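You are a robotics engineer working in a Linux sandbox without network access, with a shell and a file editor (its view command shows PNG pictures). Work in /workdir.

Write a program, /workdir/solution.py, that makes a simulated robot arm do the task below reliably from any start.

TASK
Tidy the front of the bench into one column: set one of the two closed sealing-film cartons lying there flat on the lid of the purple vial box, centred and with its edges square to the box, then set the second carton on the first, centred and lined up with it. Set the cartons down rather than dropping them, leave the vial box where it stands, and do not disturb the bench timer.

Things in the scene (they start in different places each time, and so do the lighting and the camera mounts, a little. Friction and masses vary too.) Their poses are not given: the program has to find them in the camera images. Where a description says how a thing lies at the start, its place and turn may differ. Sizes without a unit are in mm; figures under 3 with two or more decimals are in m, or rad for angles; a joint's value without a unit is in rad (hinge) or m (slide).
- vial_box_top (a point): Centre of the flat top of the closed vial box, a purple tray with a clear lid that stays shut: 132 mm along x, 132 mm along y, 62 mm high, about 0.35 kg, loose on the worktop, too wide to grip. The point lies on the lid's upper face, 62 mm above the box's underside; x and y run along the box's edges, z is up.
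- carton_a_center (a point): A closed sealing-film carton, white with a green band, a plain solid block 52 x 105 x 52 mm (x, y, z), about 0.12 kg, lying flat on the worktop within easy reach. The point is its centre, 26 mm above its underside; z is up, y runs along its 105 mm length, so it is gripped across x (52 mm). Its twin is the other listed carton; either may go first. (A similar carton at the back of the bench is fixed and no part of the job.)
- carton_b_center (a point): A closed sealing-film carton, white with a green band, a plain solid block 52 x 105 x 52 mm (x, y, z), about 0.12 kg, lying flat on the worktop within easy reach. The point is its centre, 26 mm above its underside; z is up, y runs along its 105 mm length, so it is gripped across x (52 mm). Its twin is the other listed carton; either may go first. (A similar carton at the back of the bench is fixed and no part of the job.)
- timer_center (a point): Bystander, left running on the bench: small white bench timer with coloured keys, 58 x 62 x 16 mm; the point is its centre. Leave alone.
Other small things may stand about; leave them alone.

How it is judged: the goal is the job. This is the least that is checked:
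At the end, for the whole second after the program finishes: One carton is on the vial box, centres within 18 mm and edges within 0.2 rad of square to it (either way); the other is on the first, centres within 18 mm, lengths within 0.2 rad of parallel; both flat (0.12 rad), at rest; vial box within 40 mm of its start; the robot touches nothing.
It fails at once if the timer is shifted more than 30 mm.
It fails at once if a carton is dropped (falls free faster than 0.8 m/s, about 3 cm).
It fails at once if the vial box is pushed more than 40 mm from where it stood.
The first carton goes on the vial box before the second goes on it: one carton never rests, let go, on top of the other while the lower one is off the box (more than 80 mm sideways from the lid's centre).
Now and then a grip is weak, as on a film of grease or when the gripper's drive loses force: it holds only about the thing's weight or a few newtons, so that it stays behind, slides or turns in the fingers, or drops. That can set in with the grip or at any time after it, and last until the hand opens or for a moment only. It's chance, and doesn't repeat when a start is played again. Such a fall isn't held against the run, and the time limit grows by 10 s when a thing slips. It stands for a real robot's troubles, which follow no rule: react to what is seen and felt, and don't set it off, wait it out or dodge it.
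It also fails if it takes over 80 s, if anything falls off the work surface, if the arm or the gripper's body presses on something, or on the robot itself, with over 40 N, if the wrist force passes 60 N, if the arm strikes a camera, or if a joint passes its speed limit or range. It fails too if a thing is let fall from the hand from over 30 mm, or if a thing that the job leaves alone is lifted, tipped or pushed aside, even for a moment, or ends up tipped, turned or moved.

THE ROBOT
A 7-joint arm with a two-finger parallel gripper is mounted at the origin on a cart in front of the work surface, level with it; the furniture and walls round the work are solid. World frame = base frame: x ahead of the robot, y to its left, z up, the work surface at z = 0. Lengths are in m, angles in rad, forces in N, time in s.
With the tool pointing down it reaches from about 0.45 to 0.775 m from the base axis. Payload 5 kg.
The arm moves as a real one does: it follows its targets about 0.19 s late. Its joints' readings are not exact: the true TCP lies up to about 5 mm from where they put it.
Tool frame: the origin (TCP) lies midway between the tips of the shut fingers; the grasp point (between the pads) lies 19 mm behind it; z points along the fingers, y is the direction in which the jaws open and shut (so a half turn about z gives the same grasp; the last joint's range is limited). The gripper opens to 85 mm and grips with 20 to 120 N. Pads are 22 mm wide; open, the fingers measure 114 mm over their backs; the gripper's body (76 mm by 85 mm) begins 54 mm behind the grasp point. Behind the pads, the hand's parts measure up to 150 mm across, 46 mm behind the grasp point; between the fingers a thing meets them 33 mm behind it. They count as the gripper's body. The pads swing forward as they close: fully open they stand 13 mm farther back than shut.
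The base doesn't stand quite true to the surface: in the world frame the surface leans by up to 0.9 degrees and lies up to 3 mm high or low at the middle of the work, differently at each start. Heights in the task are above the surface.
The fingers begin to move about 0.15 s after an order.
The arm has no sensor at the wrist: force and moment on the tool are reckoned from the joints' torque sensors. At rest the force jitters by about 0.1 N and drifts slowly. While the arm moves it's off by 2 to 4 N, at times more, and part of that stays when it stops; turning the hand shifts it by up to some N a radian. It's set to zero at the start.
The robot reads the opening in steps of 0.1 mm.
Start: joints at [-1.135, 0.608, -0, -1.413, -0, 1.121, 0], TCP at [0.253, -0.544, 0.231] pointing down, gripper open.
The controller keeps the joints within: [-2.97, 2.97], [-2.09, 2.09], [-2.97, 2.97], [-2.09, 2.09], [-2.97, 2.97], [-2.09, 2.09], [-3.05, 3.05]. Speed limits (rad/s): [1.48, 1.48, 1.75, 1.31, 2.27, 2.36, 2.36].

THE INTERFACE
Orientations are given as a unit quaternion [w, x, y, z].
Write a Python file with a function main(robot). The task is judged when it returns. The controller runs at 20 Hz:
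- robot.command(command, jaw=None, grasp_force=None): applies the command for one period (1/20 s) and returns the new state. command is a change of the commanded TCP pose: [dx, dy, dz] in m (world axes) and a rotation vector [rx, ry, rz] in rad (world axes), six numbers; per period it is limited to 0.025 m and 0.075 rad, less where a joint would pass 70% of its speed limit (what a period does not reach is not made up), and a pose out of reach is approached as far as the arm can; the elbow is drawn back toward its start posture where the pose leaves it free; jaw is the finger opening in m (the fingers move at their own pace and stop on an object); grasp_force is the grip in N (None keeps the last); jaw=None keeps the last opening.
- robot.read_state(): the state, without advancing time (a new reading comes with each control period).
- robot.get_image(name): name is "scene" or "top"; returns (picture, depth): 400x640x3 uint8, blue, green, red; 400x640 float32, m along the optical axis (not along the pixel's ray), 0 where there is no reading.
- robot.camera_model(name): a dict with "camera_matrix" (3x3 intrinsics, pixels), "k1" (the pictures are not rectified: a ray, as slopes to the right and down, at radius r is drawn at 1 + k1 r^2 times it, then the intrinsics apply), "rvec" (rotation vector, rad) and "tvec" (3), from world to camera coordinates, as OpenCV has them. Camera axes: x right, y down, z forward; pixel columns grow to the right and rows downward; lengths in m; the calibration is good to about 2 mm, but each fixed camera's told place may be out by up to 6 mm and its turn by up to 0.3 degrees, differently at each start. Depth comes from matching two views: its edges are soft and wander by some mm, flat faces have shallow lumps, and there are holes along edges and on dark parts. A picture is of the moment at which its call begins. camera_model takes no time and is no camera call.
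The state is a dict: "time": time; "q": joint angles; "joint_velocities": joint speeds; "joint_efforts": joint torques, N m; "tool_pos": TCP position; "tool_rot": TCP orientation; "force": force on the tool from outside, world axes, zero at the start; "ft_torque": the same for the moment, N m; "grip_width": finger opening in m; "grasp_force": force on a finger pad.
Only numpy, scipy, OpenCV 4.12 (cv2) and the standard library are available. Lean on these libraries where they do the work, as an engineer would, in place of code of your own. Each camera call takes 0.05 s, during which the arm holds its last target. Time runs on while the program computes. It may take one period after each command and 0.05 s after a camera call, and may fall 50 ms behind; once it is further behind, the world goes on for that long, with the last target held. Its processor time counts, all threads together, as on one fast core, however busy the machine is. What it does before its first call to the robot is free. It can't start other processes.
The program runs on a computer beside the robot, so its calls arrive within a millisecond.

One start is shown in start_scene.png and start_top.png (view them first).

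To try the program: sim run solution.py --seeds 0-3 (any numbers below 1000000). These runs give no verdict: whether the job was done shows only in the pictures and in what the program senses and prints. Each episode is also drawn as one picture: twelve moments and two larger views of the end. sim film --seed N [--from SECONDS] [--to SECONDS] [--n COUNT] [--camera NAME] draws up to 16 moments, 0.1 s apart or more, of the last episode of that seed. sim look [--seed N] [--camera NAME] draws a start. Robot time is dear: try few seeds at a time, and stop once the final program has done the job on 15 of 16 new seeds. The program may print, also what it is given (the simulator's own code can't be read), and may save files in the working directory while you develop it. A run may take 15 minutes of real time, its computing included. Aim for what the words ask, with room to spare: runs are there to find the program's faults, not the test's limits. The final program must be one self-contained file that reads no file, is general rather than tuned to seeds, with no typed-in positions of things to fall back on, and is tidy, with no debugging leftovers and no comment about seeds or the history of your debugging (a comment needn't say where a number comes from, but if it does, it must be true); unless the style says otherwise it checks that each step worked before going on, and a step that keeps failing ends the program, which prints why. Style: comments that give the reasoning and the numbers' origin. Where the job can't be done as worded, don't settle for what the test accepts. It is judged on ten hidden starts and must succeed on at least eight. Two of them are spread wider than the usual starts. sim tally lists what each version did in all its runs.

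View /workdir/start_scene.png

View /workdir/start_top.png

```bash
cd /workdir; ls -la; sim --help; sim run --help; python3 -c "import cv2, scipy, numpy; print(cv2.__version__, scipy.__version__, numpy.__version__)"; nproc
```

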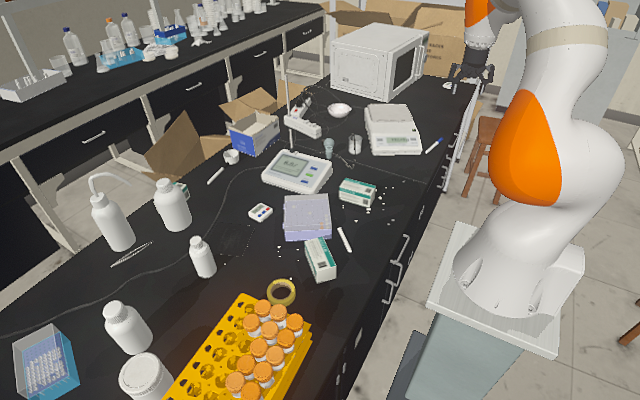

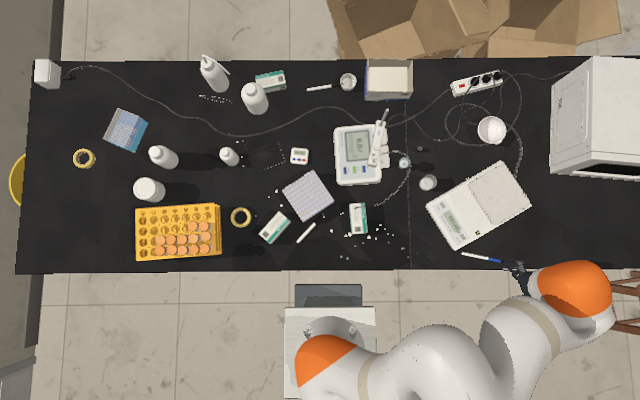

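```text
total 712
drwxr-xr-x  3 agent agent   4096 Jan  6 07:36 .
drwxr-xr-x 23 root  root    4096 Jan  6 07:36 ..
drwxr-xr-x  2 agent agent   4096 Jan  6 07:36 pics
-rw-r--r--  1 agent agent 385959 Jan  1  1970 start_scene.png
-rw-r--r--  1 agent agent 324400 Jan  1  1970 start_top.png
usage: sim [-h] {run,look,film,tally} ...

positional arguments:
  {run,look,film,tally}

options:
  -h, --help            show this help message and exit
usage: sim run [-h] [--seeds SEEDS] [--film] program

positional arguments:
  program

options:
  -h, --help     show this help message and exit
  --seeds SEEDS
  --film
4.12.0 1.16.1 2.3.5
4
```

```bash
cd /workdir; mkdir -p data; cat > grab.py <<'E'
import numpy as np, pickle, os, glob
def main(robot):
    d={'state':robot.read_state()}
    for n in ('scene','top'):
        d[n]=[robot.get_image(n) for _ in range(3)]
        d[n+'_m']=robot.camera_model(n)
    k=len(glob.glob('data/g*.pkl'))
    pickle.dump(d,open('data/g%d_%d.pkl'%(k,os.getpid()),'wb'))
    print(k,d['state'],d['scene_m'],d['top_m'])
E
sim run grab.py --seeds 0-1; ls data pics; sim look --help; sim film --help
```

```text
seed 0: ran (1.6 s)
  peaks (forces smoothed over 0.04 s; joint_speed as a share of its limit): {'wrist_N': 0.03, 'joint_speed': 0.0}
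  printed:
    1 {'time': 0.0, 'q': array([-1.13500415e+00,  6.07797722e-01,  8.10768721e-06, -1.41319817e+00,
           -6.83596449e-08,  1.12059081e+00,  7.95110194e-06]), 'joint_velocities': array([-0.00387529, -0.00098553, -0.00328267,  0.00088761,  0.00175859,
            0.00704349,  0.00043891]), 'joint_efforts': array([-1.82281647e-01, -5.78437047e+01, -6.30386573e-01,  2.39051686e+01,
           -6.59658336e-01,  3.35113034e-03,  7.03527166e-03]), 'tool_pos': array([ 0.25327776, -0.54391192,  0.23132312]), 'tool_rot': array([-3.26845591e-07,  8.43245968e-01, -5.37527894e-01,  3.73679245e-06]), 'force': array([0., 0., 0.]), 'ft_torque': array([-0.00317252, -0.0020521 , -0.00477197]), 'grasp_force': 0.0, 'grip_width': 0.085374} {'camera_matrix': array([[337.87213724,   0.        , 319.25400806],
           [  0.        , 337.87213724, 191.72686543],
           [  0.        ,   0.        ,   1.        ]]), 'k1': -0.06371060418862587, 'rvec': array([ 0.6218173 , -2.60057369,  1.18172748]), 'tvec': array([0.4617465 , 0.20133418, 0.86113894])} {'camera_matrix': array([[412.06713327,   0.        , 322.94971034],
           [  0.        , 412.06713327, 194.12177102],
           [  0.        ,   0.        ,   1.        ]]), 'k1': 0.025987013966241562, 'rvec': array([ 2.15700747, -2.15216648,  0.12597306]), 'tvec': array([0.03034467, 0.55652347, 1.42687571])}
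seed 1: ran (1.6 s)
  peaks (forces smoothed over 0.04 s; joint_speed as a share of its limit): {'wrist_N': 0.02, 'joint_speed': 0.0}
  printed:
    0 {'time': 0.0, 'q': array([-1.13499916e+00,  6.07802551e-01,  8.40843134e-07, -1.41320311e+00,
            1.34410705e-06,  1.12060444e+00, -2.12767620e-06]), 'joint_velocities': array([-0.0032701 , -0.00027673,  0.00389178,  0.00327661,  0.00213252,
            0.00312322,  0.00150585]), 'joint_efforts': array([ 6.85168383e-01, -5.79429666e+01, -2.14165234e-01,  2.38680137e+01,
           -6.14617189e-01,  1.50988153e-02,  6.85986456e-03]), 'tool_pos': array([ 0.25327412, -0.54390585,  0.23131844]), 'tool_rot': array([-5.40194179e-06,  8.43248248e-01, -5.37524318e-01, -6.90198341e-06]), 'force': array([0., 0., 0.]), 'ft_torque': array([ 0.00470903, -0.01077403,  0.00318761]), 'grasp_force': 0.0, 'grip_width': 0.085374} {'camera_matrix': array([[337.87213724,   0.        , 319.25400806],
           [  0.        , 337.87213724, 191.72686543],
           [  0.        ,   0.        ,   1.        ]]), 'k1': -0.06371060418862587, 'rvec': array([ 0.71022309, -2.58339417,  1.18240783]), 'tvec': array([0.501677  , 0.21905916, 0.85761433])} {'camera_matrix': array([[412.06713327,   0.        , 322.94971034],
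           [  0.        , 412.06713327, 194.12177102],
           [  0.        ,   0.        ,   1.        ]]), 'k1': 0.025987013966241562, 'rvec': array([ 2.15815968, -2.1994454 ,  0.10287987]), 'tvec': array([0.02478547, 0.52307787, 1.43871722])}
2 run
data:
g0_871.pkl
g1_870.pkl

pics:
usage: sim look [-h] [--seed SEED] [--camera CAMERA]

options:
  -h, --help       show this help message and exit
  --seed SEED
  --camera CAMERA
usage: sim film [-h] [--seed SEED] [--from START] [--to STOP] [--n N]
                [--camera CAMERA]

options:
  -h, --help       show this help message and exit
  --seed SEED
  --from START
  --to STOP
  --n N
  --camera CAMERA
```

```bash
cd /workdir; cat > grab.py <<'E'
import numpy as np, pickle, os, glob
def main(robot):
    d={'state':robot.read_state()}
    for n in ('scene','top'):
        d[n]=[robot.get_image(n) for _ in range(3)]
        d[n+'_m']=robot.camera_model(n)
    k='data/h%.4f.pkl'%d['top_m']['tvec'][1]
    pickle.dump(d,open(k,'wb'))
    print(k)
E
sim run grab.py --seeds 2-11 | grep -E "seed|data"; ls pics
cat > v.py <<'E'
import pickle,glob,cv2,numpy as np
fs=sorted(glob.glob('data/*.pkl'))
T=[];S=[]
for f in fs:
    d=pickle.load(open(f,'rb'))
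    T.append(cv2.resize(d['top'][0][0][110:290,200:440],None,fx=2,fy=2,interpolation=cv2.INTER_CUBIC))
    S.append(cv2.resize(d['scene'][0][0][130:310,200:440],None,fx=2,fy=2,interpolation=cv2.INTER_CUBIC))
for n,L in (('T',T),('S',S)):
    cv2.imwrite('m%s.png'%n,np.vstack([np.hstack(L[i:i+4]) for i in range(0,12,4)]))
E
python3 v.py
```

View /workdir/mT.png

View /workdir/mS.png

```text
seed 2: ran (1.6 s)
    data/h0.5396.pkl
seed 3: ran (1.6 s)
    data/h0.5353.pkl
seed 4: ran (1.6 s)
    data/h0.5598.pkl
seed 5: ran (1.6 s)
    data/h0.5452.pkl
seed 6: ran (1.6 s)
    data/h0.5354.pkl
seed 7: ran (1.6 s)
    data/h0.5335.pkl
seed 8: ran (1.6 s)
    data/h0.5485.pkl
seed 9: ran (1.6 s)
    data/h0.5485.pkl
seed 10: ran (1.6 s)
    data/h0.5398.pkl
seed 11: ran (1.6 s)
    data/h0.5550.pkl
Traceback (most recent call last):
  File "/workdir/v.py", line 9, in <module>
    cv2.imwrite('m%s.png'%n,np.vstack([np.hstack(L[i:i+4]) for i in range(0,12,4)]))
                            ~~~~~~~~~^^^^^^^^^^^^^^^^^^^^^^^^^^^^^^^^^^^^^^^^^^^^^^
ValueError: all the input array dimensions except for the concatenation axis must match exactly, but along dimension 1, the array at index 0 has size 1920 and the array at index 2 has size 1440
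```

```text
The path /workdir/mT.png does not exist. Please provide a valid path.
```

```text
The path /workdir/mS.png does not exist. Please provide a valid path.
```

```bash
cd /workdir; sed -i 's/^for n,L/T.append(T[0]*0);S.append(S[0]*0)\nfor n,L/' v.py; python3 v.py; ls data
```

View /workdir/mT.png

View /workdir/mS.png

```text
g0_871.pkl
g1_870.pkl
h0.5335.pkl
h0.5353.pkl
h0.5354.pkl
h0.5396.pkl
h0.5398.pkl
h0.5452.pkl
h0.5485.pkl
h0.5550.pkl
h0.5598.pkl
```

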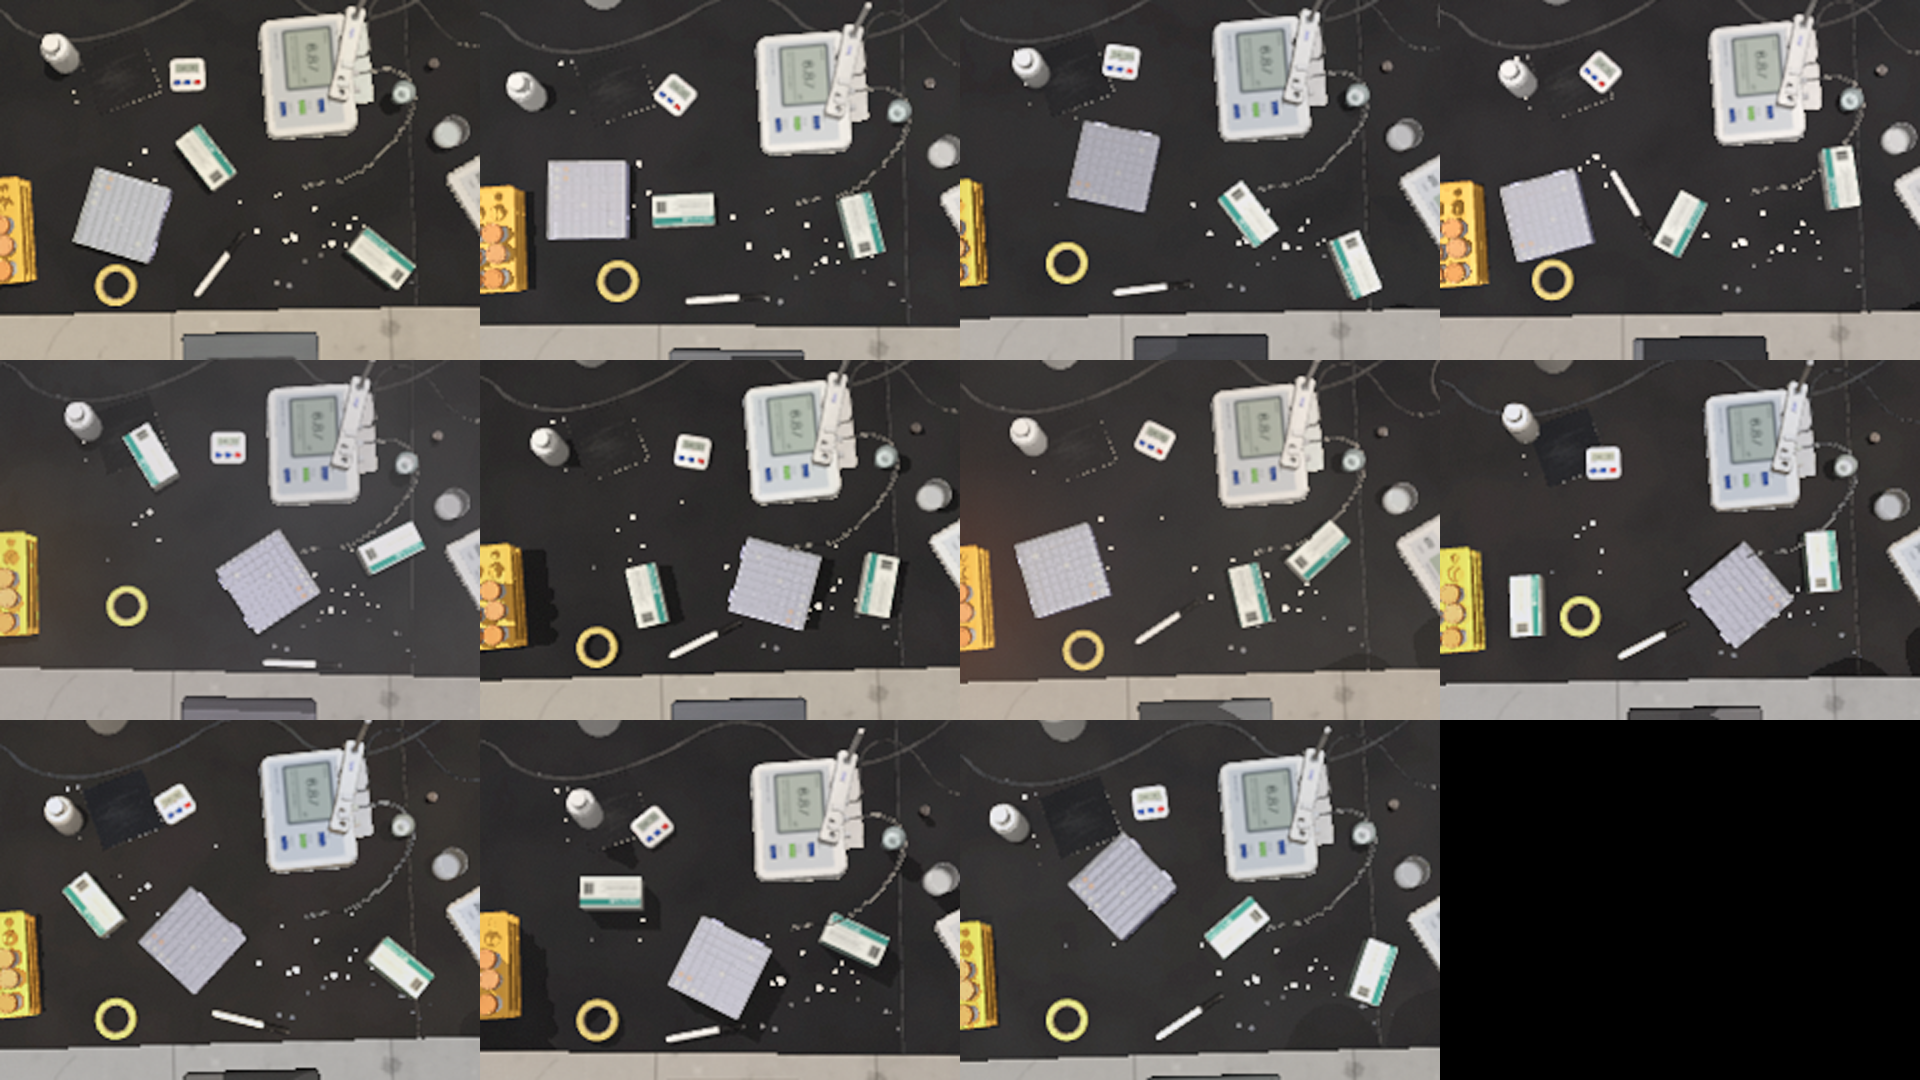

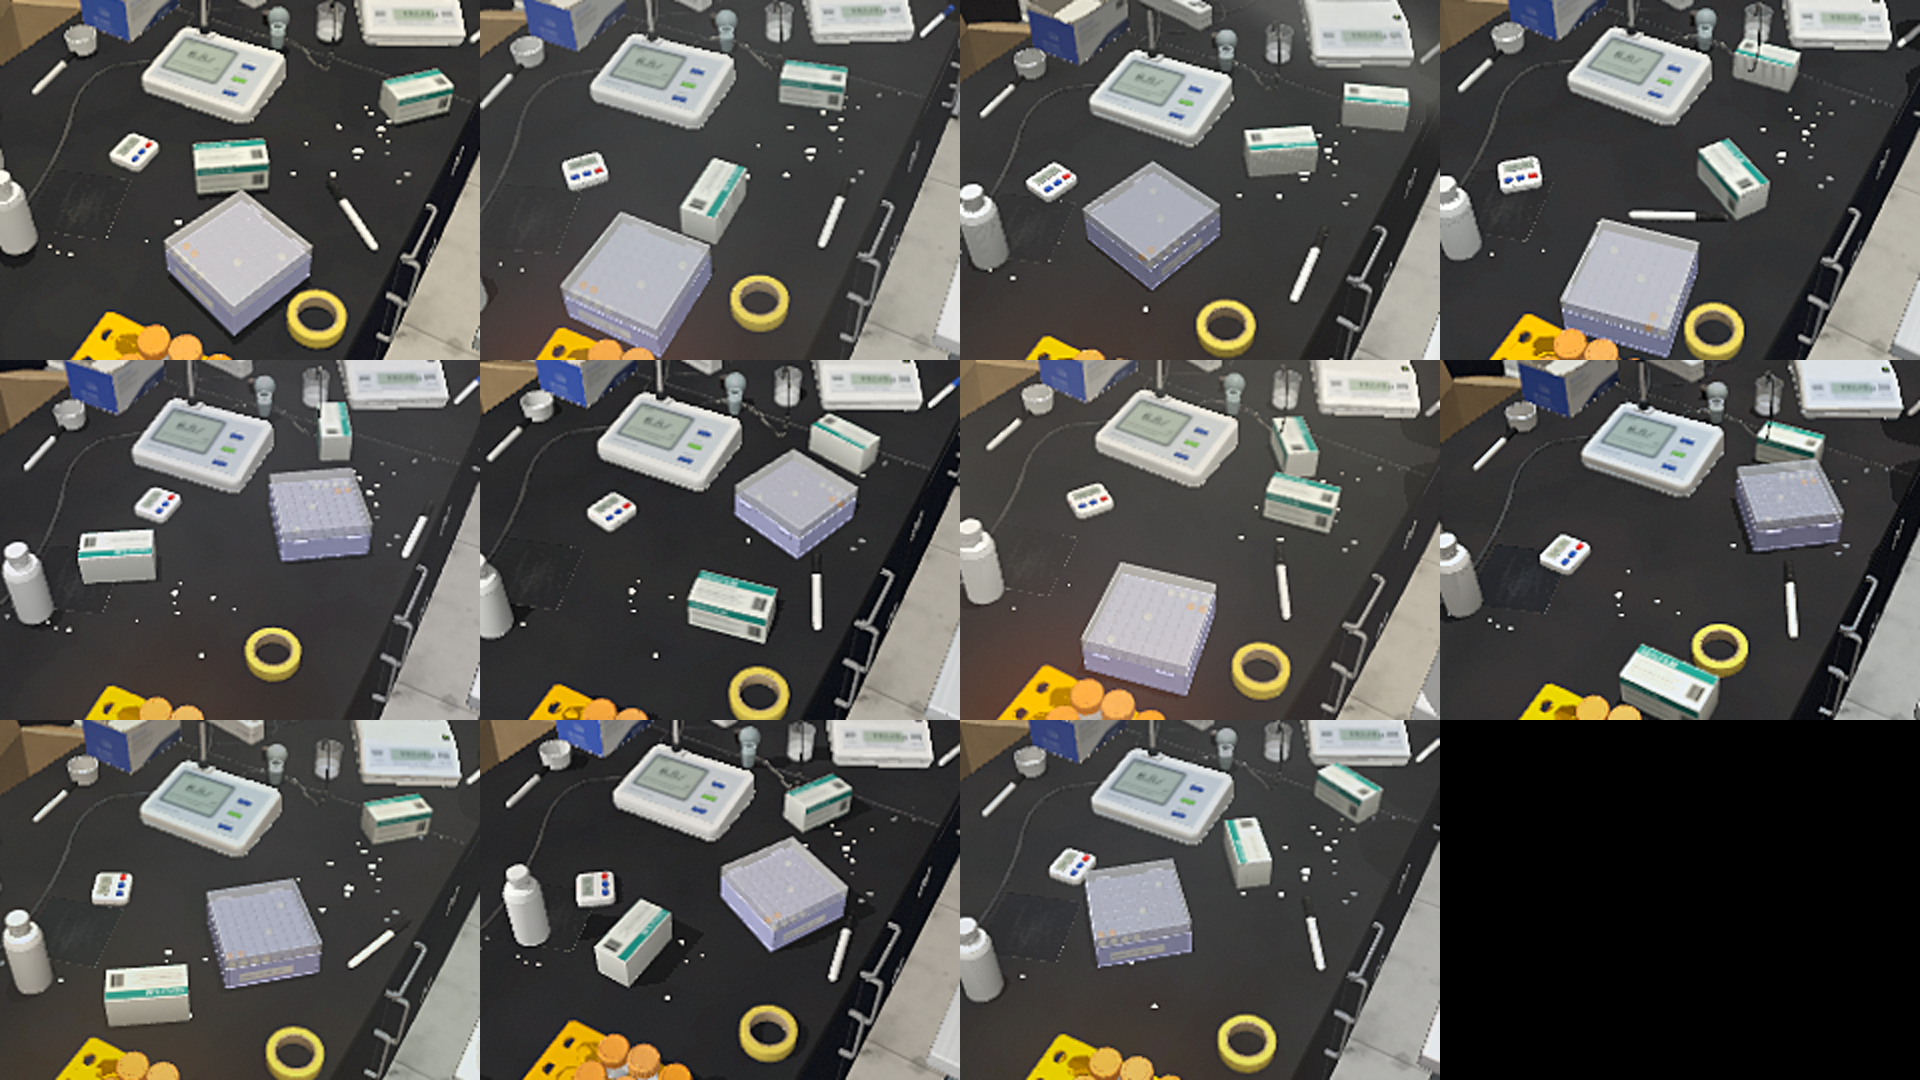

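```bash
cd /workdir; cat > hm.py <<'E'
import pickle,glob,cv2,numpy as np
def rays(m):
    K=m['camera_matrix'];u,v=np.meshgrid(np.arange(640.),np.arange(400.))
    p=cv2.undistortPoints(np.stack([u,v],-1).reshape(-1,1,2),K,np.array([m['k1'],0,0,0])).reshape(400,640,2)
    return np.dstack([p,np.ones((400,640))])
def cloud(m,D):
    R=cv2.Rodrigues(m['rvec'])[0]
    return (rays(m)*D[...,None]-m['tvec'])@R
if __name__=='__main__':
  fs=sorted(glob.glob('data/*.pkl'))
  T=[];S=[]
  for f in fs:
    d=pickle.load(open(f,'rb'))
    for n,L,sl in (('top',T,np.s_[110:290,200:440]),('scene',S,np.s_[130:310,200:440])):
        D=d[n][0][1];P=cloud(d[n+'_m'],D)
        z=P[...,2]
        im=cv2.applyColorMap(np.clip((z+.02)/.11*255,0,255).astype(np.uint8),cv2.COLORMAP_TURBO);im[D==0]=0
        L.append(cv2.resize(im[sl],None,fx=2,fy=2,interpolation=cv2.INTER_NEAREST))
        D2=d[n][1][1];ok=(D[sl]>0)&(D2[sl]>0)
        R=cv2.Rodrigues(d[n+'_m']['rvec'])[0]
        print(f,n,(-R.T@d[n+'_m']['tvec']).round(3),ok.mean().round(2),np.std((D-D2)[sl][ok]),np.median(abs(D-D2)[sl][ok]),np.std(d[n][0][0].astype(float)-d[n][1][0]))
  T.append(T[0]*0);S.append(S[0]*0)
  for n,L in (('T',T),('S',S)):
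    cv2.imwrite('m%s.png'%n,np.vstack([np.hstack(L[i:i+4]) for i in range(0,12,4)]))
E
python3 hm.py
```

View /workdir/mT.png

View /workdir/mS.png

```text
data/g0_871.pkl top [0.394 0.025 1.479] 0.94 0.0071001393 0.0039414167 0.9666910347333544
data/g0_871.pkl scene [0.18  0.692 0.724] 0.91 0.0065257107 0.0025618076 1.0157279369701633
data/g1_870.pkl top [0.377 0.022 1.485] 0.93 0.007544415 0.0038942099 0.9227259417909002
data/g1_870.pkl scene [0.155 0.667 0.725] 0.91 0.0067878678 0.0026710033 0.878421679753487
data/h0.5335.pkl top [0.367 0.014 1.474] 0.94 0.0067063947 0.0038776398 0.9576289179375354
data/h0.5335.pkl scene [0.136 0.671 0.721] 0.91 0.0070915436 0.0026872158 0.9762790354143759
data/h0.5353.pkl top [0.355 0.009 1.496] 0.94 0.008218582 0.0039767027 0.9238825965183318
data/h0.5353.pkl scene [0.149 0.681 0.725] 0.9 0.0059545767 0.0025429726 1.0178286454645755
data/h0.5354.pkl top [ 3.760e-01 -1.000e-03  1.509e+00] 0.94 0.0069418917 0.0039661527 0.8812085086765158
data/h0.5354.pkl scene [0.181 0.699 0.751] 0.91 0.0059174914 0.0026517212 1.035086291805321
data/h0.5396.pkl top [0.358 0.    1.505] 0.93 0.00713767 0.0040178895 0.9687350989058596
data/h0.5396.pkl scene [0.148 0.665 0.731] 0.9 0.005996288 0.0025904477 1.0956932272373068
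data/h0.5398.pkl top [0.381 0.01  1.511] 0.94 0.007023892 0.004093051 0.91330298805039
data/h0.5398.pkl scene [0.149 0.69  0.725] 0.91 0.006482438 0.0026865005 0.8570986749428557
data/h0.5452.pkl top [0.353 0.002 1.503] 0.94 0.006972498 0.004045129 0.9386121390970388
data/h0.5452.pkl scene [0.162 0.691 0.726] 0.91 0.0067892424 0.0026237965 1.1427351858901271
data/h0.5485.pkl top [0.359 0.03  1.497] 0.94 0.0070918677 0.0039652586 0.94422193979353
data/h0.5485.pkl scene [0.144 0.694 0.738] 0.91 0.006529686 0.0027742386 0.9897309950002539
data/h0.5550.pkl top [0.345 0.028 1.471] 0.92 0.0064673126 0.0038090348 0.9869079461131577
data/h0.5550.pkl scene [0.138 0.7   0.73 ] 0.89 0.0064652106 0.0027219355 1.1069858809921085
data/h0.5598.pkl top [0.391 0.026 1.478] 0.94 0.006366455 0.003768921 0.9376367953718524
data/h0.5598.pkl scene [0.173 0.697 0.746] 0.92 0.0065626455 0.002640009 0.9738328018722376
```

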